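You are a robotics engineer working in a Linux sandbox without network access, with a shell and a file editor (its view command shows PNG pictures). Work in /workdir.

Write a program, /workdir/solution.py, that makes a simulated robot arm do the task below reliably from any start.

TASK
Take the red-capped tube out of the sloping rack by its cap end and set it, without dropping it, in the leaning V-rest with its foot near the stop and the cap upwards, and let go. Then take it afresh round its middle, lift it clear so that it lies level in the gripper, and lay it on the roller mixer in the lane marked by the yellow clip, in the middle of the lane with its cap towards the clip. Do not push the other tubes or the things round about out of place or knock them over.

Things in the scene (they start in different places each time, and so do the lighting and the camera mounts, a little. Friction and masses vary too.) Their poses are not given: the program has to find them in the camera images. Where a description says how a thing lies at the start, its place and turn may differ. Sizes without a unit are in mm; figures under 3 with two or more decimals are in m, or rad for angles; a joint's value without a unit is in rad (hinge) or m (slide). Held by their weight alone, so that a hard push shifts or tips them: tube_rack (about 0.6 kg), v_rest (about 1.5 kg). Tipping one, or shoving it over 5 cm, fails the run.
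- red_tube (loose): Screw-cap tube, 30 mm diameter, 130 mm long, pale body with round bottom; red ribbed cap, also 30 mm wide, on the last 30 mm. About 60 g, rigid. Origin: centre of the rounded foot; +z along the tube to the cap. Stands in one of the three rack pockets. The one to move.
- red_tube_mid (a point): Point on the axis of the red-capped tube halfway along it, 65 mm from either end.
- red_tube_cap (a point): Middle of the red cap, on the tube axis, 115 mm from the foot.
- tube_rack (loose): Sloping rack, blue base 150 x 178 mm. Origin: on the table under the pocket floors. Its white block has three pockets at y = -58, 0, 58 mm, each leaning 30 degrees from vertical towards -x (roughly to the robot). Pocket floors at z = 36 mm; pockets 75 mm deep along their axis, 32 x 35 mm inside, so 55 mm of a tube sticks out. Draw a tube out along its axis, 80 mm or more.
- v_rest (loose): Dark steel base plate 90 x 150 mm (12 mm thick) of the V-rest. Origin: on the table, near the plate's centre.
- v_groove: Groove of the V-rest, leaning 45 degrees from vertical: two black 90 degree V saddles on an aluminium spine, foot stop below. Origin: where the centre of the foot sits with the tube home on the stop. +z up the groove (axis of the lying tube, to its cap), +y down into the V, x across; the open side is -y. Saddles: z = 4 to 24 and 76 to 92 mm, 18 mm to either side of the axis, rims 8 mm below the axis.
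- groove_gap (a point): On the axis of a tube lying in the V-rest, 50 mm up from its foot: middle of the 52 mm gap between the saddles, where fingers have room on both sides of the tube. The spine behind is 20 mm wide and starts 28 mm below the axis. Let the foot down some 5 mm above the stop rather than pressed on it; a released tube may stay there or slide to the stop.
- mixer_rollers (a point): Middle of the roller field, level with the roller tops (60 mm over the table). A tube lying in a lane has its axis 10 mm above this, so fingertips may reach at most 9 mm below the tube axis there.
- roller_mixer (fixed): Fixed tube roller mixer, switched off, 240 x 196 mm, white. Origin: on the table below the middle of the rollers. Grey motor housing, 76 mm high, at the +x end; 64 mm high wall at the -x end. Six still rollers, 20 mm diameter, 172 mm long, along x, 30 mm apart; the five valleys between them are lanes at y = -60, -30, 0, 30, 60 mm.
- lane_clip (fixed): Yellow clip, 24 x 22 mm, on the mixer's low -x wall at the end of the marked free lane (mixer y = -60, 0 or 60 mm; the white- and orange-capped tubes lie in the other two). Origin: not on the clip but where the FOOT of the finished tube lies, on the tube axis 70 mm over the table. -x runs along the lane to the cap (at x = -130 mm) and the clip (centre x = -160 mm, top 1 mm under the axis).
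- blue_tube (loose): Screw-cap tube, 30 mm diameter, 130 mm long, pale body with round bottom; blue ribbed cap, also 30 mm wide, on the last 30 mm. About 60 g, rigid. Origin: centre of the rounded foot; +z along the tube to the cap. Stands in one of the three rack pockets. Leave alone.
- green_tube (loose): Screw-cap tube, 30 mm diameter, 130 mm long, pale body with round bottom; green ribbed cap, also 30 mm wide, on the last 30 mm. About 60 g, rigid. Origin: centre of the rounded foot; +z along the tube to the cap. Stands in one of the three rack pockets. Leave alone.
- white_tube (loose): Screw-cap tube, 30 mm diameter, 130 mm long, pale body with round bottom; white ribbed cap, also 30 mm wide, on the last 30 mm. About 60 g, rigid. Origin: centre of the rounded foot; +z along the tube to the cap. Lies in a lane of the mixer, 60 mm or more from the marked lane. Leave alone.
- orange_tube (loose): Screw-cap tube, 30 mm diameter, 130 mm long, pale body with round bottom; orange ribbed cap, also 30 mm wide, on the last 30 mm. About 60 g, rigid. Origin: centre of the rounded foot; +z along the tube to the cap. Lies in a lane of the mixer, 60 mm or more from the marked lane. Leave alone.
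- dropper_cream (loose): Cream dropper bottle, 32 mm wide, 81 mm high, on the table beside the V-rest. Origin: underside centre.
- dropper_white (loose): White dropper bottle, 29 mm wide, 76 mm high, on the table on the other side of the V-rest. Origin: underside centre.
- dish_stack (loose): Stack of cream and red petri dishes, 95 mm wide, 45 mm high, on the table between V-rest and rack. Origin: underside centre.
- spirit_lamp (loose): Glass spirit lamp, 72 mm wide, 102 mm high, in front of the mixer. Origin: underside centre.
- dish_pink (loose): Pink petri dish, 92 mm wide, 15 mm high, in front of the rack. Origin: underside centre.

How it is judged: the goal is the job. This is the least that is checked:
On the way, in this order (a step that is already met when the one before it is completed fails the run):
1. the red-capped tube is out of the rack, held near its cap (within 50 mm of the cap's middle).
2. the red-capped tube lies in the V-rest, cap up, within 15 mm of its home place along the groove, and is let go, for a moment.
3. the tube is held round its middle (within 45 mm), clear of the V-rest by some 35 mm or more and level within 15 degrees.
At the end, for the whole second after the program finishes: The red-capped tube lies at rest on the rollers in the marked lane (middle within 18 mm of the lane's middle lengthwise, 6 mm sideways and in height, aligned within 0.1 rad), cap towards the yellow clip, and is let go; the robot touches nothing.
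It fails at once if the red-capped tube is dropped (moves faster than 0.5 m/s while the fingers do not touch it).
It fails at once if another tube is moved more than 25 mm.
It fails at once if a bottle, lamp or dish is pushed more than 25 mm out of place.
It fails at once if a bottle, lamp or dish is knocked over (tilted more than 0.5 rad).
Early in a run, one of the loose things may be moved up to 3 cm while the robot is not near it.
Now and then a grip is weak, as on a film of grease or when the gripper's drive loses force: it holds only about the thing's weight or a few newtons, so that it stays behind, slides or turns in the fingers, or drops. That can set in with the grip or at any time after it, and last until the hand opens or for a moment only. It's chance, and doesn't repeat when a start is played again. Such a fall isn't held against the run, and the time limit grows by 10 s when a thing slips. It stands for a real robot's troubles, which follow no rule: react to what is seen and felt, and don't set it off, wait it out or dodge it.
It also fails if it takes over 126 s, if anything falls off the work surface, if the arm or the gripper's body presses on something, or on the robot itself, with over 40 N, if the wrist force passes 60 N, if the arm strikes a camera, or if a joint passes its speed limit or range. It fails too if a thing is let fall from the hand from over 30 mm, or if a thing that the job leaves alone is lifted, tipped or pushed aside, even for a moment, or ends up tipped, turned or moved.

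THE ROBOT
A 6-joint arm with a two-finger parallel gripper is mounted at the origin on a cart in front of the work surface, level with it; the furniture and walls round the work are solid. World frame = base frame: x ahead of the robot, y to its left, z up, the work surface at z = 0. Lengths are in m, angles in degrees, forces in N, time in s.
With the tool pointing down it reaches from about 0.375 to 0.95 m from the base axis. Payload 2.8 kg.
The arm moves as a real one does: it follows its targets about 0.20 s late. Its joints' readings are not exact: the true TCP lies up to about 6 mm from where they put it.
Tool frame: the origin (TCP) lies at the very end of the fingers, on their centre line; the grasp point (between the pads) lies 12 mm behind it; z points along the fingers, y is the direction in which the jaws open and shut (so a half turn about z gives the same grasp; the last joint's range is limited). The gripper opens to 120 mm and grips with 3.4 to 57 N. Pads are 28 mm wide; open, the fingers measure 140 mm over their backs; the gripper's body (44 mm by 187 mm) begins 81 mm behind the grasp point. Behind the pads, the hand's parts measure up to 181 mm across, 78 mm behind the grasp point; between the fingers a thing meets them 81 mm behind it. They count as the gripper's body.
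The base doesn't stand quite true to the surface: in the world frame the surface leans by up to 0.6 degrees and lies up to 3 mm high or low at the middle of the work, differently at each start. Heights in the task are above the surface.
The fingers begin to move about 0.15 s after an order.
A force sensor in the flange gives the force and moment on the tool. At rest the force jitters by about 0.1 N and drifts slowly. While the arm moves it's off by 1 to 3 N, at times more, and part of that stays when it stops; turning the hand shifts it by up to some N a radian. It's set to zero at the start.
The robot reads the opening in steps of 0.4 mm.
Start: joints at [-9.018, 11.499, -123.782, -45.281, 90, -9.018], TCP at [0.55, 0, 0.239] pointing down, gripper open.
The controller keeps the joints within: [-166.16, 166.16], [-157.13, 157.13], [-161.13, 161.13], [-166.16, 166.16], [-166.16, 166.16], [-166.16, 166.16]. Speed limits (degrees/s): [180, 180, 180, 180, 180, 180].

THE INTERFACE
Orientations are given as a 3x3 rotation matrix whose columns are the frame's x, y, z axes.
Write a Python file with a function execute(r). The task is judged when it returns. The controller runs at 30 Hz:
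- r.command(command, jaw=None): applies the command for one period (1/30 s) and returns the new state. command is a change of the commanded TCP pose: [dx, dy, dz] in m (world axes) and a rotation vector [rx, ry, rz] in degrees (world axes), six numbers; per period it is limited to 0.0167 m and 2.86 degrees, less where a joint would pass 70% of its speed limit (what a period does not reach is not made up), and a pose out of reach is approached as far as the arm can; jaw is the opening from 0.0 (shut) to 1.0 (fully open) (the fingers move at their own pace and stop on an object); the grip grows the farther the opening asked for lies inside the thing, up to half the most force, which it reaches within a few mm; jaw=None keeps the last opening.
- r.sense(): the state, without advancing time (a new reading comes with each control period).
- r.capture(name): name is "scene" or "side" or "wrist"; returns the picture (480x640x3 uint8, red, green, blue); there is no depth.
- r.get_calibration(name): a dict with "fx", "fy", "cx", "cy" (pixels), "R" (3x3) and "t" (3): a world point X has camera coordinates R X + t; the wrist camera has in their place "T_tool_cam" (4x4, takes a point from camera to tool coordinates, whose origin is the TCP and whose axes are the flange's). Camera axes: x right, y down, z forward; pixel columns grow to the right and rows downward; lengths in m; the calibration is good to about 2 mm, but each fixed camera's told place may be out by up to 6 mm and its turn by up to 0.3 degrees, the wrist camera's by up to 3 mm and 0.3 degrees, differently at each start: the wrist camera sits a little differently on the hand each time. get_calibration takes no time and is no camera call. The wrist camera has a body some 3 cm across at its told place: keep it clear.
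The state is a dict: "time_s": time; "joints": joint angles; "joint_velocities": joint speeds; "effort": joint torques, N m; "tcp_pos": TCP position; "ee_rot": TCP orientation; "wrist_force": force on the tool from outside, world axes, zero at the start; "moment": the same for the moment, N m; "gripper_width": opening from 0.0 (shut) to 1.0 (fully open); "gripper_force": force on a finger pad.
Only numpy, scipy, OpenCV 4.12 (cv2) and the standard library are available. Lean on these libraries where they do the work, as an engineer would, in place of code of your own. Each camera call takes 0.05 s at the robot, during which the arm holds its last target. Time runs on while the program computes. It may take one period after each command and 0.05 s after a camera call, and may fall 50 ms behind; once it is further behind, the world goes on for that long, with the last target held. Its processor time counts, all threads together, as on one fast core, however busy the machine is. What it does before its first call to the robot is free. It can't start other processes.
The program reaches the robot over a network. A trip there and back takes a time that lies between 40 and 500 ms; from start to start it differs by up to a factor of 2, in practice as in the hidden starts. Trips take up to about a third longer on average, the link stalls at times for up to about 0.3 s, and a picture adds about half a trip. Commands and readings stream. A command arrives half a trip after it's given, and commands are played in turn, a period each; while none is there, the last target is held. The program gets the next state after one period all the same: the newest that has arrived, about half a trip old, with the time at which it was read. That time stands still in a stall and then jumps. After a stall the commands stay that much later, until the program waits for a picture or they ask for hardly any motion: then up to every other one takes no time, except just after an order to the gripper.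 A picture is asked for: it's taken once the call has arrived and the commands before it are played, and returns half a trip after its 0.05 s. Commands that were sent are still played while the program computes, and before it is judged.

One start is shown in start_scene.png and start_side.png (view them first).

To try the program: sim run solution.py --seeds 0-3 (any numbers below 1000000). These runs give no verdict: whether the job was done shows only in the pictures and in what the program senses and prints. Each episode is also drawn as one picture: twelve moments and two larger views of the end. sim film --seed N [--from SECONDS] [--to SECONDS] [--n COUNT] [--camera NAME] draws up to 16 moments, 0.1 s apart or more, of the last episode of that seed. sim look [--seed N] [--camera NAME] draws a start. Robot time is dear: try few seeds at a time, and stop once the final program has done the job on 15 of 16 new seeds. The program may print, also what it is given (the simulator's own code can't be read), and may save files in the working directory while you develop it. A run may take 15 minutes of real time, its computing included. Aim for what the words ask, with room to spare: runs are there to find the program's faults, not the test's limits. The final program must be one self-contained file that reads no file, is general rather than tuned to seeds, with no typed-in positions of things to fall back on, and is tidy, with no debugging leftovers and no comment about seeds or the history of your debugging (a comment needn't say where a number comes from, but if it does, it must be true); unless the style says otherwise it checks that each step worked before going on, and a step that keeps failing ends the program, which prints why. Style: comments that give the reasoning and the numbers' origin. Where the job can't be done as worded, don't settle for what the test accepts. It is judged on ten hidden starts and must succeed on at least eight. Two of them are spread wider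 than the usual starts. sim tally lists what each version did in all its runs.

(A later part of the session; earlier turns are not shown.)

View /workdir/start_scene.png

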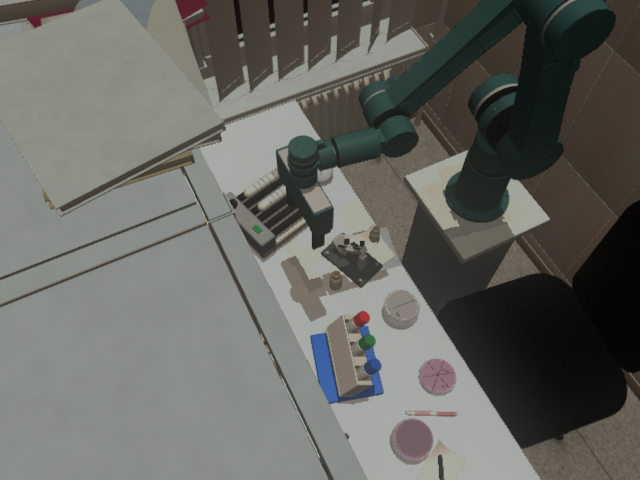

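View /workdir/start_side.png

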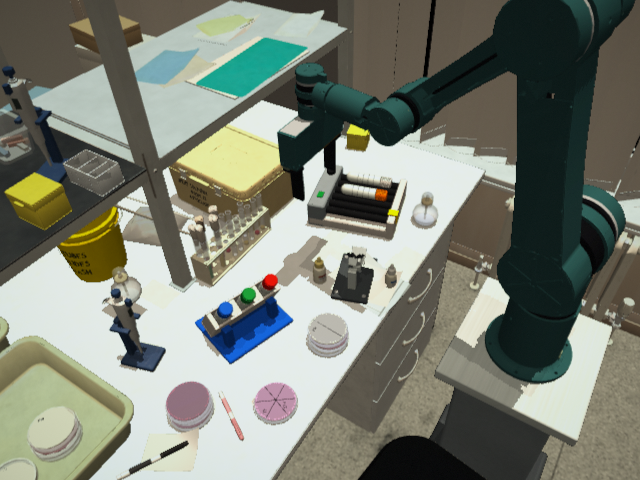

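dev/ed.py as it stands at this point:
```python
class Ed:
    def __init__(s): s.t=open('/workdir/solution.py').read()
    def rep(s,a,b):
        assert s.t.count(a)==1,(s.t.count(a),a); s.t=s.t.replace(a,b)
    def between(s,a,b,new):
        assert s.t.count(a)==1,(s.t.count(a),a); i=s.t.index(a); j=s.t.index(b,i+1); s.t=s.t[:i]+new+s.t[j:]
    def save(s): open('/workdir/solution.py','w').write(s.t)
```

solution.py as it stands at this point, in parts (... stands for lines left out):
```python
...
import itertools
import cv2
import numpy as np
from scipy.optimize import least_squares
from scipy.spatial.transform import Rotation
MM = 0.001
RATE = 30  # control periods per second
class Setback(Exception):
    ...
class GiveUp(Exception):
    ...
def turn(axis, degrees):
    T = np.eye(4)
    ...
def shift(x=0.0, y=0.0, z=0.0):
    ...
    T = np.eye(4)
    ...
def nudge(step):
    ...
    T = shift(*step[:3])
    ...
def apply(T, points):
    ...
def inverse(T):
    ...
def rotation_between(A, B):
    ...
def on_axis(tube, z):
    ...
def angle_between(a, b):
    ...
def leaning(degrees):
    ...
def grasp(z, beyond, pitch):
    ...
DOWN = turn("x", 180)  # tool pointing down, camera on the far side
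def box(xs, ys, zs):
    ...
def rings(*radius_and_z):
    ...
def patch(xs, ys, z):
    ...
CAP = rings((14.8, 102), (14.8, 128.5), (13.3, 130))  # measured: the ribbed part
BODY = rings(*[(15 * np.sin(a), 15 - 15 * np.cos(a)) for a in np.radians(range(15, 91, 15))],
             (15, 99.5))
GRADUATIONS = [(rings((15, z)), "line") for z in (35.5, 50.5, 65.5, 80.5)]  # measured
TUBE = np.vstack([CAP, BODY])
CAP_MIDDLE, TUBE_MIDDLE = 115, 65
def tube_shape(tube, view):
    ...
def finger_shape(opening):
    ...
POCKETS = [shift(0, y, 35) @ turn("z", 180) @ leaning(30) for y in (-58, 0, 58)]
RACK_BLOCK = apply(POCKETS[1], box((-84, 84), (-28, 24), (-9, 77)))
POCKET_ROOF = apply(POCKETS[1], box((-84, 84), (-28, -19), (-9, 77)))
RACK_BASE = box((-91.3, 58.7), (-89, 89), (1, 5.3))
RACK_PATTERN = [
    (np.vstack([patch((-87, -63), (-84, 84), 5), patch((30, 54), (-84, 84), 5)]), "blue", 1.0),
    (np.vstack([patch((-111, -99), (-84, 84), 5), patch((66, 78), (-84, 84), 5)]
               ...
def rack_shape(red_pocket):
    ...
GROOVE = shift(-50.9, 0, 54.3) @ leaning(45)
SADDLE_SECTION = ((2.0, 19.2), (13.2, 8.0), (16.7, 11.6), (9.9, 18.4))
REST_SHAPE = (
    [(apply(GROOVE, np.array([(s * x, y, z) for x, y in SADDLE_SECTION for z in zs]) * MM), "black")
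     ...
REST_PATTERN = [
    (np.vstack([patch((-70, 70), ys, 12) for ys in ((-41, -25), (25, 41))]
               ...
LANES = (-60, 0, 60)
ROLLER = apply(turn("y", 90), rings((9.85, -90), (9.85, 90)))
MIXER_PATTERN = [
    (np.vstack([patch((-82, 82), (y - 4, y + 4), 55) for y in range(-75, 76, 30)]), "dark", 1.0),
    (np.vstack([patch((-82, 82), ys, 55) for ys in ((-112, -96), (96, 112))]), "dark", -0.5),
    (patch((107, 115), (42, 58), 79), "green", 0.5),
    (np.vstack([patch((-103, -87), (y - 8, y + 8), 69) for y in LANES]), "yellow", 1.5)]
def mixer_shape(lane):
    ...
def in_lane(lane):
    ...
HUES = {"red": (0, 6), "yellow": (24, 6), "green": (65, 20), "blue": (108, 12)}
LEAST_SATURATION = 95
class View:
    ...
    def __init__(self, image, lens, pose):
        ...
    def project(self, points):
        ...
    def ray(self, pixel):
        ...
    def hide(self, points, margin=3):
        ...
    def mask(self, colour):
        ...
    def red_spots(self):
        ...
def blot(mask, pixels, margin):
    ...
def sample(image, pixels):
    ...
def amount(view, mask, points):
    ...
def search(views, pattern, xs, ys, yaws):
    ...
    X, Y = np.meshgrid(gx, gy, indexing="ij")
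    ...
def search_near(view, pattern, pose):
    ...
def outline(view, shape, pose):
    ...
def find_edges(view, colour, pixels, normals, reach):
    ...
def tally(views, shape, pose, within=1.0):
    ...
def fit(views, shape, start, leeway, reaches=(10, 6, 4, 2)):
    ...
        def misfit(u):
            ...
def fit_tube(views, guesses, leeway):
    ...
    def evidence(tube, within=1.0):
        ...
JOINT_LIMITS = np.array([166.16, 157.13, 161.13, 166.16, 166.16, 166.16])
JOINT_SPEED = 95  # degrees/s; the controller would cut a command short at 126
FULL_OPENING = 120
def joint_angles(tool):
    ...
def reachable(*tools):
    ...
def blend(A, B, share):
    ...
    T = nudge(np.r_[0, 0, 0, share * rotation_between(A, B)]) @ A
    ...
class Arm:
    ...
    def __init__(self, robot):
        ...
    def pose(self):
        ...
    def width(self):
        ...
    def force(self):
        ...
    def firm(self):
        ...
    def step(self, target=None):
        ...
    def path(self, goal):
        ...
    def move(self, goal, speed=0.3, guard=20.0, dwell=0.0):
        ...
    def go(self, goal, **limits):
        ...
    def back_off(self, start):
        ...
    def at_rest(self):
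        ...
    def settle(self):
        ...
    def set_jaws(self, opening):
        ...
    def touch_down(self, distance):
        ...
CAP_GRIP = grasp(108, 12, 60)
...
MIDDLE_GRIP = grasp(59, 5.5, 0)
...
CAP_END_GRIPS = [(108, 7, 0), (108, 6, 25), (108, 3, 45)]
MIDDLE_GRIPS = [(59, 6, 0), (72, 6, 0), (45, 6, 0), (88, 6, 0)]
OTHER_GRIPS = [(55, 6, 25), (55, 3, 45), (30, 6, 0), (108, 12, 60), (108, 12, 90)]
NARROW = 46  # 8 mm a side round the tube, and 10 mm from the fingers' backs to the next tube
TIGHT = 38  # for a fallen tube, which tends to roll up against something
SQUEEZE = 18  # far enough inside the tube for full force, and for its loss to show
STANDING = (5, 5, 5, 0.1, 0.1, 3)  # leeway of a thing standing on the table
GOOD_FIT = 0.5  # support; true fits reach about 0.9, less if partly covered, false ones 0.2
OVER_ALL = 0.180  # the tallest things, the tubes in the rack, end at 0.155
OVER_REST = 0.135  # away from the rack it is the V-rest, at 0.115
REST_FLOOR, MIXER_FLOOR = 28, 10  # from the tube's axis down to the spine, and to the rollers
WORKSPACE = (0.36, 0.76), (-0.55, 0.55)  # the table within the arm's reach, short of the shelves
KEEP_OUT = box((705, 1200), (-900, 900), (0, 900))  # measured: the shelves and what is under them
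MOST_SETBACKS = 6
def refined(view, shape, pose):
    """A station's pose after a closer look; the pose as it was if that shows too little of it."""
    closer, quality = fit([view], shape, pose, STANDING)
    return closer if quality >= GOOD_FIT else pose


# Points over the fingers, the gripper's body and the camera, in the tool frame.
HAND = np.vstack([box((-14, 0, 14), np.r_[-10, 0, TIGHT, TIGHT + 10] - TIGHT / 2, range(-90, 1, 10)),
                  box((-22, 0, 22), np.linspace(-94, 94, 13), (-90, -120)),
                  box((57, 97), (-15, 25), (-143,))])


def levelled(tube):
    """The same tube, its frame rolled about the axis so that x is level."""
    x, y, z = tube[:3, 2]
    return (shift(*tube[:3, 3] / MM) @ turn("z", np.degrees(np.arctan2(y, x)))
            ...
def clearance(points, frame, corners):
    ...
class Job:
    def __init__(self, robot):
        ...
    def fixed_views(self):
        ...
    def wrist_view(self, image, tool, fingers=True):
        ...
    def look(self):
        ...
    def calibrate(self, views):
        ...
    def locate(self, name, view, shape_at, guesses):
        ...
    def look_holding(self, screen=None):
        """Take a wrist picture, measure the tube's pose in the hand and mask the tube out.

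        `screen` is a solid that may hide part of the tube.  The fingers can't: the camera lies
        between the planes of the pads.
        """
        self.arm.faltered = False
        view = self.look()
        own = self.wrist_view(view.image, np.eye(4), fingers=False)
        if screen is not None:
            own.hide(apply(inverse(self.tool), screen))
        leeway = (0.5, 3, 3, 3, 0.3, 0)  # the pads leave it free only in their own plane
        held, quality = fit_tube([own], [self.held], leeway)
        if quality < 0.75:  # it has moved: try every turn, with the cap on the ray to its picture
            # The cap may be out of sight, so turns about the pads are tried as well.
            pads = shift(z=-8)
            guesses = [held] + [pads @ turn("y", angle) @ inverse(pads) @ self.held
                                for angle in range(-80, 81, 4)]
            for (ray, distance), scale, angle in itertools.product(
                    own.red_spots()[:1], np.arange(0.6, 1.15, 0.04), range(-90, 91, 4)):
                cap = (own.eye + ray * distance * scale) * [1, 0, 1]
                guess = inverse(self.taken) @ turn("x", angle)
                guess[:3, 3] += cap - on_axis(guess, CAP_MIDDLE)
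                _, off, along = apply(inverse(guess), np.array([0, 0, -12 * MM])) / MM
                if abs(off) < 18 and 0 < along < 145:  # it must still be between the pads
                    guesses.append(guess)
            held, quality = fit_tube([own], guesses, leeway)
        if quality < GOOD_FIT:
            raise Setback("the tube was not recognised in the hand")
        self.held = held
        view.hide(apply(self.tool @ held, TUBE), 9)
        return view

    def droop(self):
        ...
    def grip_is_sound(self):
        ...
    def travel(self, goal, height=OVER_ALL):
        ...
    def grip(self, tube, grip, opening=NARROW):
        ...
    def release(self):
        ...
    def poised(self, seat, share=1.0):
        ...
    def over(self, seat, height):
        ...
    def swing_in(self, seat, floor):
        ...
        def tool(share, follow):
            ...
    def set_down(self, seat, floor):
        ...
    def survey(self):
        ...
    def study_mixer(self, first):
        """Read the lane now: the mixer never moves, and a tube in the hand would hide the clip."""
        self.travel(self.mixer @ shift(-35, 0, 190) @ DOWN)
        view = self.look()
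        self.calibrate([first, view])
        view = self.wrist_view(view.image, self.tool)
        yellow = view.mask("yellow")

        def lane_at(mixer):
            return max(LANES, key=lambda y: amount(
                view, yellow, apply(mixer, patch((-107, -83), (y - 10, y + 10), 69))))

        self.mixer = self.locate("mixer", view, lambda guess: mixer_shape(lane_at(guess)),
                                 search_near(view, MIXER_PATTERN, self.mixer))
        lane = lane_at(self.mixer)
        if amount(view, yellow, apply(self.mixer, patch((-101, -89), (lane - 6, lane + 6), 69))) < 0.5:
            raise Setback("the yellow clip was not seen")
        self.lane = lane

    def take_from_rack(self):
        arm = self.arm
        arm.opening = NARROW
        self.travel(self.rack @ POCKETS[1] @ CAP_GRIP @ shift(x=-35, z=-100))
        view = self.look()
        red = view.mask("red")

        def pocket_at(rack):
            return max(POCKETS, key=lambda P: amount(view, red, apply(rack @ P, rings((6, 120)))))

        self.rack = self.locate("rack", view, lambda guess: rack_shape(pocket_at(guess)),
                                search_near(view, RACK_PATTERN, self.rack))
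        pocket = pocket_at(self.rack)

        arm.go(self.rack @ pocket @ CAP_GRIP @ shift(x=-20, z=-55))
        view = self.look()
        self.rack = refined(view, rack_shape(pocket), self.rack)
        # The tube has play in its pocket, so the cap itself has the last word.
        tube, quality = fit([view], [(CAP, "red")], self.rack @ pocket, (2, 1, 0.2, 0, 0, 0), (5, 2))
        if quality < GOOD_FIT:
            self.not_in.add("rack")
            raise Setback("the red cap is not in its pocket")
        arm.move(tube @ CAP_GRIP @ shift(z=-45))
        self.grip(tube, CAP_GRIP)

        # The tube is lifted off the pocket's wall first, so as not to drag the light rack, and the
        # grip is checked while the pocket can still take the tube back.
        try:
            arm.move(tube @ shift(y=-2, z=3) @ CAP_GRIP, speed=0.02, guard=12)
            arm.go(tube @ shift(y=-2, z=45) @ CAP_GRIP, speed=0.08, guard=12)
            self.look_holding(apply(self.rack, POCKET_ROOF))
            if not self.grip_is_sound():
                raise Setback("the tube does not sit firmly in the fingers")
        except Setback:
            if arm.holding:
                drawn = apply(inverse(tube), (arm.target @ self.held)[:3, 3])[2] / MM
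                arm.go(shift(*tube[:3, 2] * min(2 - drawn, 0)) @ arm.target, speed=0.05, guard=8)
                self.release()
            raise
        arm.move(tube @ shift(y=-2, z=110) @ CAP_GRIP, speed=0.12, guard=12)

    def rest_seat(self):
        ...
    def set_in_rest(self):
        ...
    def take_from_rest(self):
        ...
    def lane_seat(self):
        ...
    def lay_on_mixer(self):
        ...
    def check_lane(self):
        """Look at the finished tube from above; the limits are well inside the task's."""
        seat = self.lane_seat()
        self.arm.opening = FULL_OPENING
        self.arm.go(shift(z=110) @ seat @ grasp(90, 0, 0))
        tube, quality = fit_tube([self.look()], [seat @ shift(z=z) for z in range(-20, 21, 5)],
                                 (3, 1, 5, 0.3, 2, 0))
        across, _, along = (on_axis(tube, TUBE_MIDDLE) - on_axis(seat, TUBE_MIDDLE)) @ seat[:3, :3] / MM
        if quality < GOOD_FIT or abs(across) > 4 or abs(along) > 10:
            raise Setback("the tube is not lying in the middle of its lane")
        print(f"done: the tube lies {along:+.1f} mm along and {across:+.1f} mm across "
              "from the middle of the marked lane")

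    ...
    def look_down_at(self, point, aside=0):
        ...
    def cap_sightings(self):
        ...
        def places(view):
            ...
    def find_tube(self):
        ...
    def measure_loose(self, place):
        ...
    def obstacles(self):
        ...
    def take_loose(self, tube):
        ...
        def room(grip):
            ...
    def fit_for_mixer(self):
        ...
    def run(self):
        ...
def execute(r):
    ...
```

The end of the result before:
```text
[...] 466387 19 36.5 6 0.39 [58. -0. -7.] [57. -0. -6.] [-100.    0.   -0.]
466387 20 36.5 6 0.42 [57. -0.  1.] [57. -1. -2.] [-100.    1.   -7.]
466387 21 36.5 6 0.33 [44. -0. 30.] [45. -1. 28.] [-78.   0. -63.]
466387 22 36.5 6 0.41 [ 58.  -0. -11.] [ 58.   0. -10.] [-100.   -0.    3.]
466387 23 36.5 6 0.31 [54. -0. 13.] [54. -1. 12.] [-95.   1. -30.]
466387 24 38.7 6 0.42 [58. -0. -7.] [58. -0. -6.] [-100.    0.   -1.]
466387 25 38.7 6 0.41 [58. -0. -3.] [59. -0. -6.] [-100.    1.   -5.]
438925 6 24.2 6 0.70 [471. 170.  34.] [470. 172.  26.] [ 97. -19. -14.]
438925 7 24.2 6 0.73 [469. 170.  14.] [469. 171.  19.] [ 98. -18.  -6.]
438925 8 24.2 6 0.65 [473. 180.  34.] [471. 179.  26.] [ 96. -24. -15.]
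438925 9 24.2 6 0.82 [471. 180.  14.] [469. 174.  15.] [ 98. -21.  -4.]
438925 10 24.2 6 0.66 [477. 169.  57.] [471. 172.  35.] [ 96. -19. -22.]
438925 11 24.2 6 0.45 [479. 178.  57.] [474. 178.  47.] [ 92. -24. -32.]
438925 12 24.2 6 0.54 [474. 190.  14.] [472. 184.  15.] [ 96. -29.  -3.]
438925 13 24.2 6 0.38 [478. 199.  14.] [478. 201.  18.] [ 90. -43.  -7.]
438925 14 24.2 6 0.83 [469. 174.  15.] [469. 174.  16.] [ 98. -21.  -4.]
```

```bash
cd /workdir; python3 - <<'E'
import sys; sys.path.insert(0,'dev')
from ed import Ed
e=Ed()
e.rep('''        if quality < GOOD_FIT:
            raise Setback("the tube was not recognised in the hand")''','''        if quality < GOOD_FIT:
            self.arm.holding = self.arm.state["gripper_force"] > 0.5  # neither seen nor felt: gone
            raise Setback("the tube was not recognised in the hand")''')
e.rep('''HAND = np.vstack([box((-14, 0, 14), np.r_[-10, 0, TIGHT, TIGHT + 10] - TIGHT / 2, range(-90, 1, 10)),
''','''HAND = np.vstack([box((-14, 0, 14), np.r_[-10, 0, TIGHT, TIGHT + 10] - TIGHT / 2,
                      range(-90, 1, 10)),
''')
e.rep('''        if amount(view, yellow, apply(self.mixer, patch((-101, -89), (lane - 6, lane + 6), 69))) < 0.5:
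''','''        clip_top = apply(self.mixer, patch((-101, -89), (lane - 6, lane + 6), 69))
        if amount(view, yellow, clip_top) < 0.3:
''')
e.rep('''        tube, quality = fit([view], [(CAP, "red")], self.rack @ pocket, (2, 1, 0.2, 0, 0, 0), (5, 2))
''','''        tube, quality = fit([view], [(CAP, "red")], self.rack @ pocket,
                            (2, 1, 0.2, 0, 0, 0), (5, 2))
''')
e.rep('''        across, _, along = (on_axis(tube, TUBE_MIDDLE) - on_axis(seat, TUBE_MIDDLE)) @ seat[:3, :3] / MM
''','''        error = on_axis(tube, TUBE_MIDDLE) - on_axis(seat, TUBE_MIDDLE)
        across, _, along = error @ seat[:3, :3] / MM
''')
e.save()
E
sed -n '1,/^# ---* the job/p' solution.py
```

```text
"""Move the red-capped tube from the sloping rack, by way of the V-rest, to the roller mixer.

Seeing.  Each thing is a few convex solids.  It is found roughly by laying its colour pattern
over the pictures, then exactly by fitting its outline to the edges in a wrist picture.  The
arm's readings are out by some millimetres, and differently in every pose, so the last look at
a thing is taken from close by, with the hand already turned as it will be for the work.

Handling.  The jaws always shut across the tube's level direction.  The tube's pose in the hand
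is measured, not assumed, so a tube that has slid or turned is still set down properly.  A step
that fails raises Setback; the tube is then looked for and the job goes on from where it lies.

Poses are 4x4 matrices in metres.  Shapes are in millimetres, from the task text unless they are
marked "measured", which means fitted to wrist pictures taken from several sides.
"""
import itertools

import cv2
import numpy as np
from scipy.optimize import least_squares
from scipy.spatial.transform import Rotation

MM = 0.001
RATE = 30  # control periods per second


class Setback(Exception):
    """A step did not work, but the job may still be done."""


class GiveUp(Exception):
    """There is no safe way to go on."""


# ---------------------------------------------------------------------------- poses

def turn(axis, degrees):
    T = np.eye(4)
    T[:3, :3] = Rotation.from_euler(axis, degrees, degrees=True).as_matrix()
    return T


def shift(x=0.0, y=0.0, z=0.0):
    """Translation, given in millimetres."""
    T = np.eye(4)
    T[:3, 3] = x * MM, y * MM, z * MM
    return T


def nudge(step):
    """Pose change from six numbers: a shift in millimetres, a rotation vector in degrees."""
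    T = shift(*step[:3])
    T[:3, :3] = cv2.Rodrigues(np.radians(step[3:]))[0]
    return T


def apply(T, points):
    return points @ T[:3, :3].T + T[:3, 3]


def inverse(T):
    return np.linalg.inv(T)


def rotation_between(A, B):
    """Rotation vector (degrees, world axes) that turns pose A into pose B."""
    return Rotation.from_matrix(B[:3, :3] @ A[:3, :3].T).as_rotvec(degrees=True)


def on_axis(tube, z):
    """The point z millimetres up the tube from its foot."""
    return tube[:3, 3] + z * MM * tube[:3, 2]


def angle_between(a, b):
    return np.degrees(np.arccos(np.clip(a @ b, -1, 1)))


def leaning(degrees):
    """Frame of a tube leaning from upright towards +x: z to the cap, x level, y its underside."""
    return turn("y", degrees) @ turn("z", -90)


def grasp(z, beyond, pitch):
    """Tool pose in the tube's frame, with the TCP `beyond` mm past the axis point at height z.

    Pitch 0 takes the tube square on from above, pitch 90 end-on from the cap.  The camera is
    then on the foot side, or on the upper side: that keeps the last joint within its range
    at the rack, the V-rest and the mixer alike.
    """
    return shift(z=z) @ turn("x", -90 - pitch) @ turn("z", 90) @ shift(z=beyond)


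DOWN = turn("x", 180)  # tool pointing down, camera on the far side


# ---------------------------------------------------------------------------- shapes

def box(xs, ys, zs):
    return np.array(list(itertools.product(xs, ys, zs)), float) * MM


def rings(*radius_and_z):
    """Solid of revolution about z."""
    a = np.radians(np.arange(0, 360, 15))
    return np.vstack([np.c_[r * np.cos(a), r * np.sin(a), np.full(len(a), z)]
                      for r, z in radius_and_z]) * MM


def patch(xs, ys, z):
    """Points 4 mm apart over a level rectangle."""
    return box(np.arange(xs[0], xs[1] + 1, 4), np.arange(ys[0], ys[1] + 1, 4), (z,))


# A shape is a list of (corner points, colour against the surroundings), nearest the camera
# first.  A solid with no colour only hides what comes after it.
# A pattern is a list of (level points, colour, weight) for the rough search.

CAP = rings((14.8, 102), (14.8, 128.5), (13.3, 130))  # measured: the ribbed part
BODY = rings(*[(15 * np.sin(a), 15 - 15 * np.cos(a)) for a in np.radians(range(15, 91, 15))],
             (15, 99.5))
GRADUATIONS = [(rings((15, z)), "line") for z in (35.5, 50.5, 65.5, 80.5)]  # measured
TUBE = np.vstack([CAP, BODY])
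CAP_MIDDLE, TUBE_MIDDLE = 115, 65


def tube_shape(tube, view):
    cap, body = [(CAP, "red")], GRADUATIONS + [(BODY, "any")]
    return cap + body if apply(inverse(tube), view.eye)[2] > 102 * MM else body + cap


def finger_shape(opening):
    """The two fingers' outline in the tool frame.

    It is measured, and placed so that the wrist camera's told place is right on average; that
    agrees with the height at which the fingertips touch the rollers.
    """
    half = opening / 2
    return [(np.vstack([box((-12.4, 14.4), (s * (half + 0.2), s * (half + 8.6)), (-3.2,)),
                        box((-11.6, 13.6), (s * (half + 0.2), s * (half + 11.8)), (-73,))]),
             "black") for s in (1, -1)]


# Rack.  The origin is under the tubes' feet.  They lie on the pockets' lower walls, which puts
# the feet 1 mm under the floors' centres.  The base's offset and thickness are measured.
POCKETS = [shift(0, y, 35) @ turn("z", 180) @ leaning(30) for y in (-58, 0, 58)]
RACK_BLOCK = apply(POCKETS[1], box((-84, 84), (-28, 24), (-9, 77)))
POCKET_ROOF = apply(POCKETS[1], box((-84, 84), (-28, -19), (-9, 77)))
RACK_BASE = box((-91.3, 58.7), (-89, 89), (1, 5.3))
RACK_PATTERN = [
    (np.vstack([patch((-87, -63), (-84, 84), 5), patch((30, 54), (-84, 84), 5)]), "blue", 1.0),
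    (np.vstack([patch((-111, -99), (-84, 84), 5), patch((66, 78), (-84, 84), 5)]
               + [patch((-87, 54), ys, 5) for ys in ((-108, -96), (96, 108))]), "blue", -1.0),
    (np.vstack([patch((-66, -50), (y - 8, y + 8), 137) for y in (-58, 0, 58)]), "cap", 1.0)]


def rack_shape(red_pocket):
    return ([(apply(P, CAP), "red" if P is red_pocket else None) for P in POCKETS]
            + [(apply(P, BODY), None) for P in POCKETS]
            + [(RACK_BLOCK, None), (RACK_BASE, "blue")])


# V-rest.  The origin is under the plate's centre and the groove rises towards +x.  The groove's
# place, the saddles' cross-section, the stop and the four screw heads are measured.
GROOVE = shift(-50.9, 0, 54.3) @ leaning(45)
SADDLE_SECTION = ((2.0, 19.2), (13.2, 8.0), (16.7, 11.6), (9.9, 18.4))
REST_SHAPE = (
    [(apply(GROOVE, np.array([(s * x, y, z) for x, y in SADDLE_SECTION for z in zs]) * MM), "black")
     for zs in ((76, 92), (4, 24)) for s in (1, -1)]
    + [(apply(GROOVE, box((-18, 18), (-12, 36), (-8, 0))), None),
       (apply(GROOVE, box((-10, 10), (20, 40), (-8, 94))), None)]
    + [(apply(shift(x, y), rings((4.85, 14.3))), "light") for x in (-60, 60) for y in (-34, 34)]
    + [(box((-74.6, 74.6), (-44.6, 44.6), (1.8, 11)), "dark")])
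REST_PATTERN = [
    (np.vstack([patch((-70, 70), ys, 12) for ys in ((-41, -25), (25, 41))]
               + [patch(xs, (-20, 20), 12) for xs in ((-70, -62), (62, 70))]), "dark", 1.0),
    (np.vstack([patch((-70, 70), ys, 12) for ys in ((-62, -50), (50, 62))]
               + [patch(xs, (-40, 40), 12) for xs in ((-92, -80), (80, 92))]), "dark", -1.0)]

# Mixer.  The green switch on the housing is measured; it fixes the place along the lanes
# when the tube in the hand hides the clip.
LANES = (-60, 0, 60)
ROLLER = apply(turn("y", 90), rings((9.85, -90), (9.85, 90)))
MIXER_PATTERN = [
    (np.vstack([patch((-82, 82), (y - 4, y + 4), 55) for y in range(-75, 76, 30)]), "dark", 1.0),
    (np.vstack([patch((-82, 82), ys, 55) for ys in ((-112, -96), (96, 112))]), "dark", -0.5),
    (patch((107, 115), (42, 58), 79), "green", 0.5),
    (np.vstack([patch((-103, -87), (y - 8, y + 8), 69) for y in LANES]), "yellow", 1.5)]


def mixer_shape(lane):
    return ([(box((-107, -83), (lane - 11, lane + 11), (64, 69)), "yellow"),
             (box((103.4, 118.6), (38.2, 61.2), (76, 78.7)), "green")]
            + [(box((-72, 72), (y - 14, y + 14), (62, 80)), None) for y in LANES if y != lane]
            + [(box((86, 134), (-98, 98), (0, 76)), None),
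               (box((-106, -86), (-98, 98), (0, 64)), None)]
            + [(apply(shift(0, y, 50), ROLLER), "black") for y in range(-75, 76, 30)])


def in_lane(lane):
    """Pose of the finished tube in the mixer's frame."""
    return shift(TUBE_MIDDLE, lane, 70) @ turn("z", 180) @ leaning(90)


# ---------------------------------------------------------------------------- seeing

# OpenCV hue (0-180) and half-width.  Red is kept narrow to leave out the orange cap.  The colours
# have a saturation near 200 of 255, but glare on a lens can halve that.
HUES = {"red": (0, 6), "yellow": (24, 6), "green": (65, 20), "blue": (108, 12)}
LEAST_SATURATION = 95


class View:
    """A picture with its camera; `pose` takes points from the camera to the working frame."""

    def __init__(self, image, lens, pose):
        self.image, self.lens = image, lens
        self.rgb = image.astype(np.float32)
        self.focal = np.array([lens["fx"], lens["fy"]])
        self.centre = np.array([lens["cx"], lens["cy"]])
        self.pose, self.to_camera, self.eye = pose, inverse(pose), pose[:3, 3]
        self.hidden = np.zeros(image.shape[:2], np.uint8)
        self.white = np.percentile(image[::8, ::8].max(2), 90)  # the lit table

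    def project(self, points):
        c = apply(self.to_camera, points)
        return c[..., :2] / np.maximum(c[..., 2:], 0.01) * self.focal + self.centre

    def ray(self, pixel):
        d = self.pose[:3, :3] @ np.r_[(pixel - self.centre) / self.focal, 1]
        return d / np.linalg.norm(d)

    def hide(self, points, margin=3):
        blot(self.hidden, self.project(points), margin)

    def mask(self, colour):
        """Up to 1 where the picture has the colour; 0 elsewhere and where it is hidden."""
        if colour == "cap":  # the blue cap can't be told from the rack's base
            return self.mask("red") + self.mask("green")
        hue, saturation, value = cv2.split(cv2.cvtColor(self.image, cv2.COLOR_RGB2HSV))
        if colour == "dark":
            # Graded, as a ratio to the lit table, so that a step counts the same in shadow.
            m = np.clip(np.log(self.white / (value + 1.0)) / np.log(5), 0, 1)
        else:
            middle, width = HUES[colour]
            off = np.abs((hue.astype(int) - middle + 90) % 180 - 90)
            m = (off <= width) & (saturation > LEAST_SATURATION) & (value > 35)
        return (m * (self.hidden == 0)).astype(np.float32)

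    def red_spots(self):
        """Rays to the red patches and the distances at which they would be the cap."""
        _, _, stats, centres = cv2.connectedComponentsWithStats(self.mask("red").astype(np.uint8))
        areas = stats[1:, cv2.CC_STAT_AREA]
        return [(self.ray(centres[1 + i]), 30 * MM * self.focal[0] / np.sqrt(areas[i]))
                for i in np.argsort(-areas) if areas[i] >= 25]


def blot(mask, pixels, margin):
    hull = cv2.convexHull(pixels.clip(-4000, 4000).round().astype(np.int32))
    cv2.fillConvexPoly(mask, hull, 1)
    cv2.polylines(mask, [hull], True, 1, margin)


def sample(image, pixels):
    return cv2.remap(image, pixels.astype(np.float32), None, cv2.INTER_LINEAR)


def amount(view, mask, points):
    """The mean of a mask over the given world points."""
    return sample(mask, view.project(points)[None]).mean()


def search(views, pattern, xs, ys, yaws):
    """Upright poses within the given ranges at which the pattern suits the pictures, best first.

    Each layer of the pattern is correlated with the pictures as projected onto its own height.
    """
    cell, half = 4 * MM, 36  # 36 cells hold the largest pattern at any turn
    gx, gy = (np.arange(lo - half * cell, hi + half * cell, cell) for lo, hi in (xs, ys))
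    X, Y = np.meshgrid(gx, gy, indexing="ij")
    maps = []
    for points, colour, _ in pattern:
        plane = np.dstack([X, Y, np.full_like(X, points[0, 2])])
        maps.append(sum(sample(v.mask(colour), v.project(plane)) for v in views))
    found = []
    for yaw in np.arange(yaws[0], yaws[1] + 1, 3):
        score = 0
        for (points, _, weight), layer in zip(pattern, maps):
            cells = (apply(turn("z", yaw), points)[:, :2] / cell).round().astype(int) + half
            kernel = np.zeros((2 * half + 1,) * 2, np.float32)
            np.add.at(kernel, tuple(cells.T), weight / len(points))
            score = score + cv2.matchTemplate(layer, kernel, cv2.TM_CCORR)
        for _ in range(3):
            _, top, _, (j, i) = cv2.minMaxLoc(score)
            found.append((top, shift(gx[i + half] / MM, gy[j + half] / MM) @ turn("z", yaw)))
            cv2.circle(score, (j, i), 2, -1e9, -1)
    return [pose for _, pose in sorted(found, key=lambda item: -item[0])]


def search_near(view, pattern, pose):
    """Search round an earlier pose: a loose thing may since have been moved by 3 cm."""
    x, y = pose[:2, 3]
    yaw = np.degrees(np.arctan2(pose[1, 0], pose[0, 0]))
    reach = 50 * MM
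    return search([view], pattern, (x - reach, x + reach), (y - reach, y + reach),
                  (yaw - 21, yaw + 21))


def outline(view, shape, pose):
    """Yield per solid its colour and its visible outline: points, pixels, outward normals."""
    hidden = view.hidden.copy()
    for points, colour in shape:
        pixels = view.project(apply(pose, points))
        if colour:
            hull = cv2.convexHull(pixels.astype(np.float32), returnPoints=False)[:, 0]
            loop = np.r_[hull, hull[0]]
            sides = np.diff(pixels[loop], axis=0)
            lengths = np.linalg.norm(sides, axis=1) + 1e-9
            starts = np.r_[0, np.cumsum(lengths)]
            along = np.arange(2, min(starts[-1], 4000), 4.0)
            k = np.searchsorted(starts, along) - 1
            share = ((along - starts[k]) / lengths[k])[:, None]
            spots = (1 - share) * points[loop[k]] + share * points[loop[k + 1]]
            at = view.project(apply(pose, spots))
            normals = np.c_[sides[k, 1], -sides[k, 0]] / lengths[k, None]
            seen = ((at > 4) & (at < np.array(hidden.shape[::-1]) - 5)).all(1)
            seen[seen] = hidden[tuple(at[seen].round().astype(int).T[::-1])] == 0
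            if colour == "line":  # a ring drawn round the tube shows only on the near side
                towards = apply(inverse(pose), view.eye) - spots
                facing = (towards * spots)[:, :2].sum(1) / np.linalg.norm(towards, axis=1)
                seen &= facing > 0.2 * 15 * MM
            if seen.any():
                yield colour, spots[seen], at[seen], normals[seen]
        if colour != "line":
            blot(hidden, pixels, 3)


def find_edges(view, colour, pixels, normals, reach):
    """Look along each normal for the colour's edge: (found, distance to it in pixels)."""
    s = np.arange(-reach - 1.5, reach + 1.6, 0.5)
    r, g, b = cv2.split(sample(view.rgb, pixels[:, None] + s[:, None] * normals[:, None]))
    grey = (r + g + b) / 3
    level = {"red": r - (g + b) / 2, "green": g - (r + b) / 2, "blue": b - r,
             "yellow": (r + g) / 2 - b, "dark": -grey, "black": -grey}.get(colour, grey)
    step = level[:, :-4] - level[:, 4:]
    least, plenty = 0.07, 0.25  # contrast relative to the brightness, so the same in shadow
    if colour == "any":  # the pale tube may be lighter or darker than what is behind it
        step, least, plenty = np.abs(step), 0.02, 0.08
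    if colour == "line":  # darker than on both sides of it
        step, least, plenty = (grey[:, :-4] + grey[:, 4:]) / 2 - grey[:, 2:-2], 0.012, 0.04
    contrast = step / (grey[:, :-4] + grey[:, 4:] + 20)
    if colour == "black":  # leaves out the edges of shadows, whose dark side is only grey
        contrast *= np.clip((0.6 - grey[:, :-4] / view.white) / 0.2, 0, 1)
    before, here, after = step[:, :-2], step[:, 1:-1], step[:, 2:]
    contrast, s = contrast[:, 1:-1], s[3:-3]
    merit = (((here >= before) & (here > after) & (contrast > least))
             * np.minimum(contrast, plenty) * np.exp(-(s / reach) ** 2))
    best = np.arange(len(pixels)), merit.argmax(1)
    bend = np.maximum(2 * here - before - after, 1e-6)
    return merit[best] > 0, s[best[1]] + 0.25 * ((after - before) / bend)[best]


def tally(views, shape, pose, within=1.0):
    """How many points of the visible outline lie on an edge, and how many there are."""
    hits = total = 0
    for view in views:
        for colour, _, pixels, normals in outline(view, shape, pose):
            found, distance = find_edges(view, colour, pixels, normals, within + 1)
            hits += np.sum(found & (np.abs(distance) < within))
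            total += len(found)
    return hits, total


def fit(views, shape, start, leeway, reaches=(10, 6, 4, 2)):
    """Fit a shape's outline to the pictures' edges; return its pose and its support, which is
    the share of the outline that then lies on an edge.

    `leeway` says how readily the pose may leave `start` along and about each of its own axes
    (mm, degrees).  The edge search narrows from round to round, and a Cauchy weight lets go
    of edges that belong to something else.
    """
    leeway, u = np.array(leeway, float), np.zeros(6)
    for reach in reaches:
        edges = []
        for view in views:
            rows = []
            for colour, spots, pixels, normals in outline(view, shape, start @ nudge(u * leeway)):
                found, distance = find_edges(view, colour, pixels, normals, reach)
                targets = (pixels * normals).sum(1) + distance
                rows.append((spots[found], normals[found], targets[found]))
            if rows:
                edges.append((view, *map(np.concatenate, zip(*rows))))
        if not edges:
            return start, 0.0

        def misfit(u):
            pose = start @ nudge(u * leeway)
            e = np.concatenate([(view.project(apply(pose, spots)) * normals).sum(1) - targets
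                                for view, spots, normals, targets in edges])
            scale = reach / 4
            return np.r_[np.sign(e) * scale * np.sqrt(np.log1p((e / scale) ** 2)), u]

        u = least_squares(misfit, u, ftol=1e-3, max_nfev=12).x
    pose = start @ nudge(u * leeway)
    hits, total = tally(views, shape, pose)
    return pose, hits / max(total, 60)  # a mere scrap of outline proves nothing


def fit_tube(views, guesses, leeway):
    """Fit the tube from the likeliest guesses, and return the best pose with its support.

    Poses are compared by hits less misses, not by support: the cap alone looks the same both
    ways round, so a pose that puts the body out of sight would have full support.
    """
    def evidence(tube, within=1.0):
        hits, total = tally(views, tube_shape(tube, views[0]), tube, within)
        return hits - (total - hits) / 2

    likeliest = sorted(guesses, key=lambda tube: -evidence(tube, 3))[:8]
    return max((fit(views, tube_shape(tube, views[0]), tube, leeway, (6, 4, 3, 2))
                for tube in likeliest), key=lambda result: evidence(result[0]))


# ---------------------------------------------------------------------------- the arm

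JOINT_LIMITS = np.array([166.16, 157.13, 161.13, 166.16, 166.16, 166.16])
JOINT_SPEED = 95  # degrees/s; the controller would cut a command short at 126
FULL_OPENING = 120


def joint_angles(tool):
    """Joint angles for a tool pose, NaN if out of reach.  Links fitted to the arm's readings."""
    base, upper, fore, aside, wrist, hand = 0.32986, 0.41934, 0.36902, 0.08623, 0.19995, 0.24006
    centre = tool[:3, 3] - hand * tool[:3, 2]
    with np.errstate(invalid="ignore"):
        q1 = np.arctan2(centre[1], centre[0]) - np.arcsin(aside / np.hypot(*centre[:2]))
        plane = cv2.Rodrigues(np.array([0, 0, q1]))[0]
        axis, centre = tool[:3, 2] @ plane, centre @ plane
        pitch, swing = np.arctan2(-axis[2], axis[0]), np.arcsin(axis[1])
        x, z = centre[0] - wrist * np.sin(pitch), centre[2] - base - wrist * np.cos(pitch)
        elbow = np.arccos((x * x + z * z - upper ** 2 - fore ** 2) / (2 * upper * fore))
        q2 = np.arctan2(x, z) - np.arctan2(fore * np.sin(elbow), upper + fore * np.cos(elbow))
    up = plane @ [np.sin(pitch), 0, np.cos(pitch)]
    q6 = np.arctan2(-up @ tool[:3, 1], up @ tool[:3, 0])
    return np.degrees([q1, q2, -elbow, pitch - q2 - elbow, swing + np.pi / 2, q6])


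def reachable(*tools):
    return all((np.abs(joint_angles(T)) < JOINT_LIMITS - 2).all() for T in tools)


def blend(A, B, share):
    """The pose part of the way along the straight move from A to B."""
    T = nudge(np.r_[0, 0, 0, share * rotation_between(A, B)]) @ A
    T[:3, 3] = A[:3, 3] + share * (B[:3, 3] - A[:3, 3])
    return T


class Arm:
    """Straight moves of the tool, watched by the force sensor and the gripper's opening."""

    def __init__(self, robot):
        self.robot = robot
        self.state = robot.sense()
        # The controller takes only changes of its target, so the target is kept here.  It begins
        # at the stated start pose; the first readings are no use, as the arm is still sagging.
        self.target = shift(550, 0, 239) @ DOWN
        self.opening = FULL_OPENING
        self.holding = False
        self.faltered = False  # set when the grip's force falls away, if only for a moment

    def pose(self):
        T = np.eye(4)
        T[:3, :3], T[:3, 3] = self.state["ee_rot"], self.state["tcp_pos"]
        return T

    def width(self):
        return self.state["gripper_width"] * FULL_OPENING

    def force(self):
        return np.array(self.state["wrist_force"])

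    def firm(self):
        return self.state["gripper_force"] > 20  # a sound grip reads 28.5 N

    def step(self, target=None):
        target, was_firm = self.target if target is None else target, self.firm()
        change = np.r_[target[:3, 3] - self.target[:3, 3], rotation_between(self.target, target)]
        self.state = self.robot.command(change, self.opening / FULL_OPENING)
        self.target = target
        self.faltered |= was_firm and not self.firm()
        if self.holding and self.width() < 24:
            self.holding = False
            raise Setback("the tube slipped out of the fingers")

    def path(self, goal):
        """Joint angles along the straight move to the goal, or None if the joints can't do it."""
        q = np.array([joint_angles(blend(self.target, goal, s)) for s in np.linspace(0, 1, 13)])
        smooth = np.abs(np.diff(q, axis=0)).max() < 90
        return q if smooth and (np.abs(q[1:]) < JOINT_LIMITS - 0.5).all() else None

    def move(self, goal, speed=0.3, guard=20.0, dwell=0.0):
        """Move with a smooth start and stop; on a push of over `guard` N, back off."""
        q = self.path(goal)
        if q is None:
            raise Setback("a pose is out of the arm's reach")
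        start, unloaded = self.target, self.force()
        distance = np.linalg.norm(goal[:3, 3] - start[:3, 3])
        angle = np.linalg.norm(rotation_between(start, goal))
        # The cosine profile peaks at pi/2 times its mean speed; the root holds it to 1 m/s^2.
        seconds = np.pi / 2 * max(distance / speed, angle / 75, np.sqrt(2 * distance),
                                  12 * np.abs(np.diff(q, axis=0)).max() / JOINT_SPEED)
        phases = np.linspace(0, np.pi, int(seconds * RATE) + 2)[1:]
        for phase in np.r_[phases, np.full(int(dwell * RATE), np.pi)]:
            self.step(blend(start, goal, (1 - np.cos(phase)) / 2))
            if np.linalg.norm(self.force() - unloaded) > guard:
                self.back_off(start)
                raise Setback("the hand met something on its way")

    def go(self, goal, **limits):
        """Move, and allow the half second that the lagging arm needs to come within 0.5 mm."""
        self.move(goal, dwell=0.55, **limits)

    def back_off(self, start):
        """Take the target back to 10 mm short of where the hand was stopped."""
        stuck, here = self.target, self.pose()
        way = np.linalg.norm(here[:3, 3] - start[:3, 3])
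        goal = blend(here, start, min(1, 10 * MM / max(way, MM)))
        periods = 3 + int(max(np.linalg.norm(goal[:3, 3] - stuck[:3, 3]) / 0.012,
                              np.linalg.norm(rotation_between(stuck, goal)) / 2.3))
        for s in np.linspace(0, 1, periods + 1)[1:]:
            self.step(blend(stuck, goal, s))
        self.settle()

    def at_rest(self):
        return (np.abs(self.state["joint_velocities"]).max() < 1.2
                and np.linalg.norm(self.pose()[:3, 3] - self.target[:3, 3]) < 2 * MM)

    def settle(self):
        """Wait until the readings, which come late, show the arm at rest at its target."""
        calm = 0
        for _ in range(int(1.5 * RATE)):
            self.step()
            calm = calm + 1 if self.at_rest() else 0
            if calm == 3:
                return

    def set_jaws(self, opening):
        """Open or shut the jaws, and wait until they have got there or stopped on something."""
        self.opening = opening
        first, recent = self.width(), []
        for _ in range(3 * RATE):
            if abs(self.width() - opening) < 2:
                return
            read_at = self.state["time_s"]
            self.step()
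            if self.state["time_s"] > read_at:  # a stalled link repeats its last reading
                recent.append(self.width())
            if len(recent) > 5 and np.ptp(recent[-5:]) < 0.5 and abs(self.width() - first) > 3:
                return

    def touch_down(self, distance):
        """Sink until the hand feels a support; say whether it did within `distance` mm.

        At 2 mm/s the arm's lag and the slowest link let it go on for about 1.5 mm, which is then
        taken back.  A creeping arm's force reading wanders by about 1 N, so 1.5 N is a touch.
        """
        lifts = []
        for _ in range(4):
            self.step()
            lifts.append(self.force()[2])
        unloaded, start = np.mean(lifts), self.target
        for travel in np.arange(0, distance + 1.5, 2 / RATE):
            self.step(shift(z=-min(travel, distance)) @ start)
            lifts.append(self.force()[2])
            if np.mean(lifts[-3:]) - unloaded > 1.5:
                self.step(shift(z=(self.pose()[2, 3] - start[2, 3]) / MM + 0.8) @ start)
                return True
        return False


# ---------------------------------------------------------------------------- the job
```

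```bash
cd /workdir; python3 - <<'E'
import sys; sys.path.insert(0,'dev')
from ed import Ed
e=Ed()
e.between("def angle_between","def leaning","")
e.rep("        self.image, self.lens = image, lens\n","        self.image = image\n")
e.between("Poses are 4x4",'"""\nimport','''Poses are 4x4 matrices in metres.  Shapes are given in millimetres and follow the task text, give
or take the tenths by which an outline differs in a picture.  What the text leaves out was taken
from wrist pictures: "measured" means fitted, and the solids that only hide or obstruct are rough.
''')
e.save()
E
cat > dev/reach.py <<'E'
import sys; sys.path.insert(0,'.')
from solution import *
bad={}
def chk(n,key,seq):
    for A,B in zip(seq,seq[1:]):
        a=Arm.__new__(Arm); a.target=A
        if a.path(B) is None: bad.setdefault(n,[]).append(key); return
rng=np.random.default_rng(1); N=1500; xmax=[]
for i in range(N):
    U=rng.uniform
    rk=(U(510,670),U(170,370),U(-60,60)); v=(U(415,620),U(-120,160),U(60,120)); m=(U(490,610),U(-420,-120),U(-28,28))
    R,V,M=[shift(a,b)@turn('z',c) for a,b,c in(rk,v,m)]; P=POCKETS[i%3]; G=V@GROOVE
    up=lambda T,h: shift(z=max(0,h-T[2,3]*1e3))@T
    out=R@P@shift(z=110)@CAP_GRIP; look=V@shift(45,55 if v[0]>560 else -55,95)@GROOVE@CAP_GRIP
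    chk('rack',rk,[M@shift(-35,0,190)@DOWN,R@POCKETS[1]@CAP_GRIP@shift(x=-35,z=-100),R@P@CAP_GRIP@shift(x=-20,z=-55),R@P@CAP_GRIP,out,up(out,275),up(look,255)])
    chk('place',v,[look,G@CAP_GRIP,G@CAP_GRIP@shift(z=-45)])
    ready=G@MIDDLE_GRIP@shift(z=-55)
    chk('regrip',v,[up(G@CAP_GRIP@shift(z=-45),180),up(ready,180),ready,G@MIDDLE_GRIP,shift(z=85)@G@MIDDLE_GRIP])
    S=M@in_lane(LANES[i%3])
    chk('mixer',v+m,[shift(z=85)@G@MIDDLE_GRIP,shift(z=80)@S@MIDDLE_GRIP,S@MIDDLE_GRIP,shift(z=110)@S@grasp(90,0,0)])
for k,v in bad.items(): print(k,len(v),np.round(v[:8]))
print('checked',N)
E
python3 dev/reach.py; python3 -m pyflakes solution.py 2>/dev/null; time sim run solution.py --seeds 1000-1007
```

```text
regrip 8 [[441. 127.  61.]
 [436. 137.  65.]
 [418. 154.  61.]
 [425. 152.  62.]
 [417. 126.  63.]
 [420. 124.  65.]
 [420.  85.  62.]
 [433. 134.  63.]]
checked 1500
seed 1000: ran (47.92 s, 1.59 s of it while the program computed)
  peaks (forces smoothed over 0.04 s; joint_speed as a share of its limit): {'wrist_N': 13.38, 'joint_speed': 0.4}
  printed:
    done: the tube lies -0.3 mm along and +0.3 mm across from the middle of the marked lane
seed 1001: ran (47.93 s, 0.68 s of it while the program computed)
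  peaks (forces smoothed over 0.04 s; joint_speed as a share of its limit): {'wrist_N': 6.81, 'joint_speed': 0.39}
  printed:
    done: the tube lies +0.6 mm along and +0.1 mm across from the middle of the marked lane
seed 1002: ran (41.22 s, 0.74 s of it while the program computed)
  peaks (forces smoothed over 0.04 s; joint_speed as a share of its limit): {'wrist_N': 4.19, 'joint_speed': 0.38}
  printed:
    done: the tube lies +1.2 mm along and -0.8 mm across from the middle of the marked lane
seed 1003: ran (46.7 s, 0.7 s of it while the program computed)
  peaks (forces smoothed over 0.04 s; joint_speed as a share of its limit): {'wrist_N': 4.53, 'joint_speed': 0.41}
  printed:
    done: the tube lies -0.0 mm along and -0.2 mm across from the middle of the marked lane
seed 1004: ran (43.23 s, 0.66 s of it while the program computed)
  peaks (forces smoothed over 0.04 s; joint_speed as a share of its limit): {'wrist_N': 5.37, 'joint_speed': 0.39}
  printed:
    done: the tube lies +0.5 mm along and -0.6 mm across from the middle of the marked lane
seed 1005: ran (43.79 s, 0.72 s of it while the program computed)
  peaks (forces smoothed over 0.04 s; joint_speed as a share of its limit): {'wrist_N': 8.9, 'joint_speed': 0.38}
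  printed:
    done: the tube lies -0.5 mm along and -0.1 mm across from the middle of the marked lane
seed 1006: ran (63.23 s, 1.02 s of it while the program computed)
  peaks (forces smoothed over 0.04 s; joint_speed as a share of its limit): {'wrist_N': 7.79, 'joint_speed': 0.42}
  printed:
    setback at 14 s: the tube slipped out of the fingers
    setback at 23 s: the tube slipped out of the fingers
    done: the tube lies -0.4 mm along and -0.8 mm across from the middle of the marked lane
seed 1007: ran (47.47 s, 0.68 s of it while the program computed)
  peaks (forces smoothed over 0.04 s; joint_speed as a share of its limit): {'wrist_N': 12.27, 'joint_speed': 0.44}
  printed:
    done: the tube lies -0.3 mm along and -0.1 mm across from the middle of the marked lane
seed 1000 drawn, picture: /workdir/pics/film_75_1000.png
seed 1001 drawn, picture: /workdir/pics/film_75_1001.png
seed 1002 drawn, picture: /workdir/pics/film_75_1002.png
seed 1003 drawn, picture: /workdir/pics/film_75_1003.png
seed 1004 drawn, picture: /workdir/pics/film_75_1004.png
seed 1005 drawn, picture: /workdir/pics/film_75_1005.png
seed 1006 drawn, picture: /workdir/pics/film_75_1006.png
seed 1007 drawn, picture: /workdir/pics/film_75_1007.png
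8 run

real	4m39.192s
user	0m0.038s
sys	0m0.008s
```

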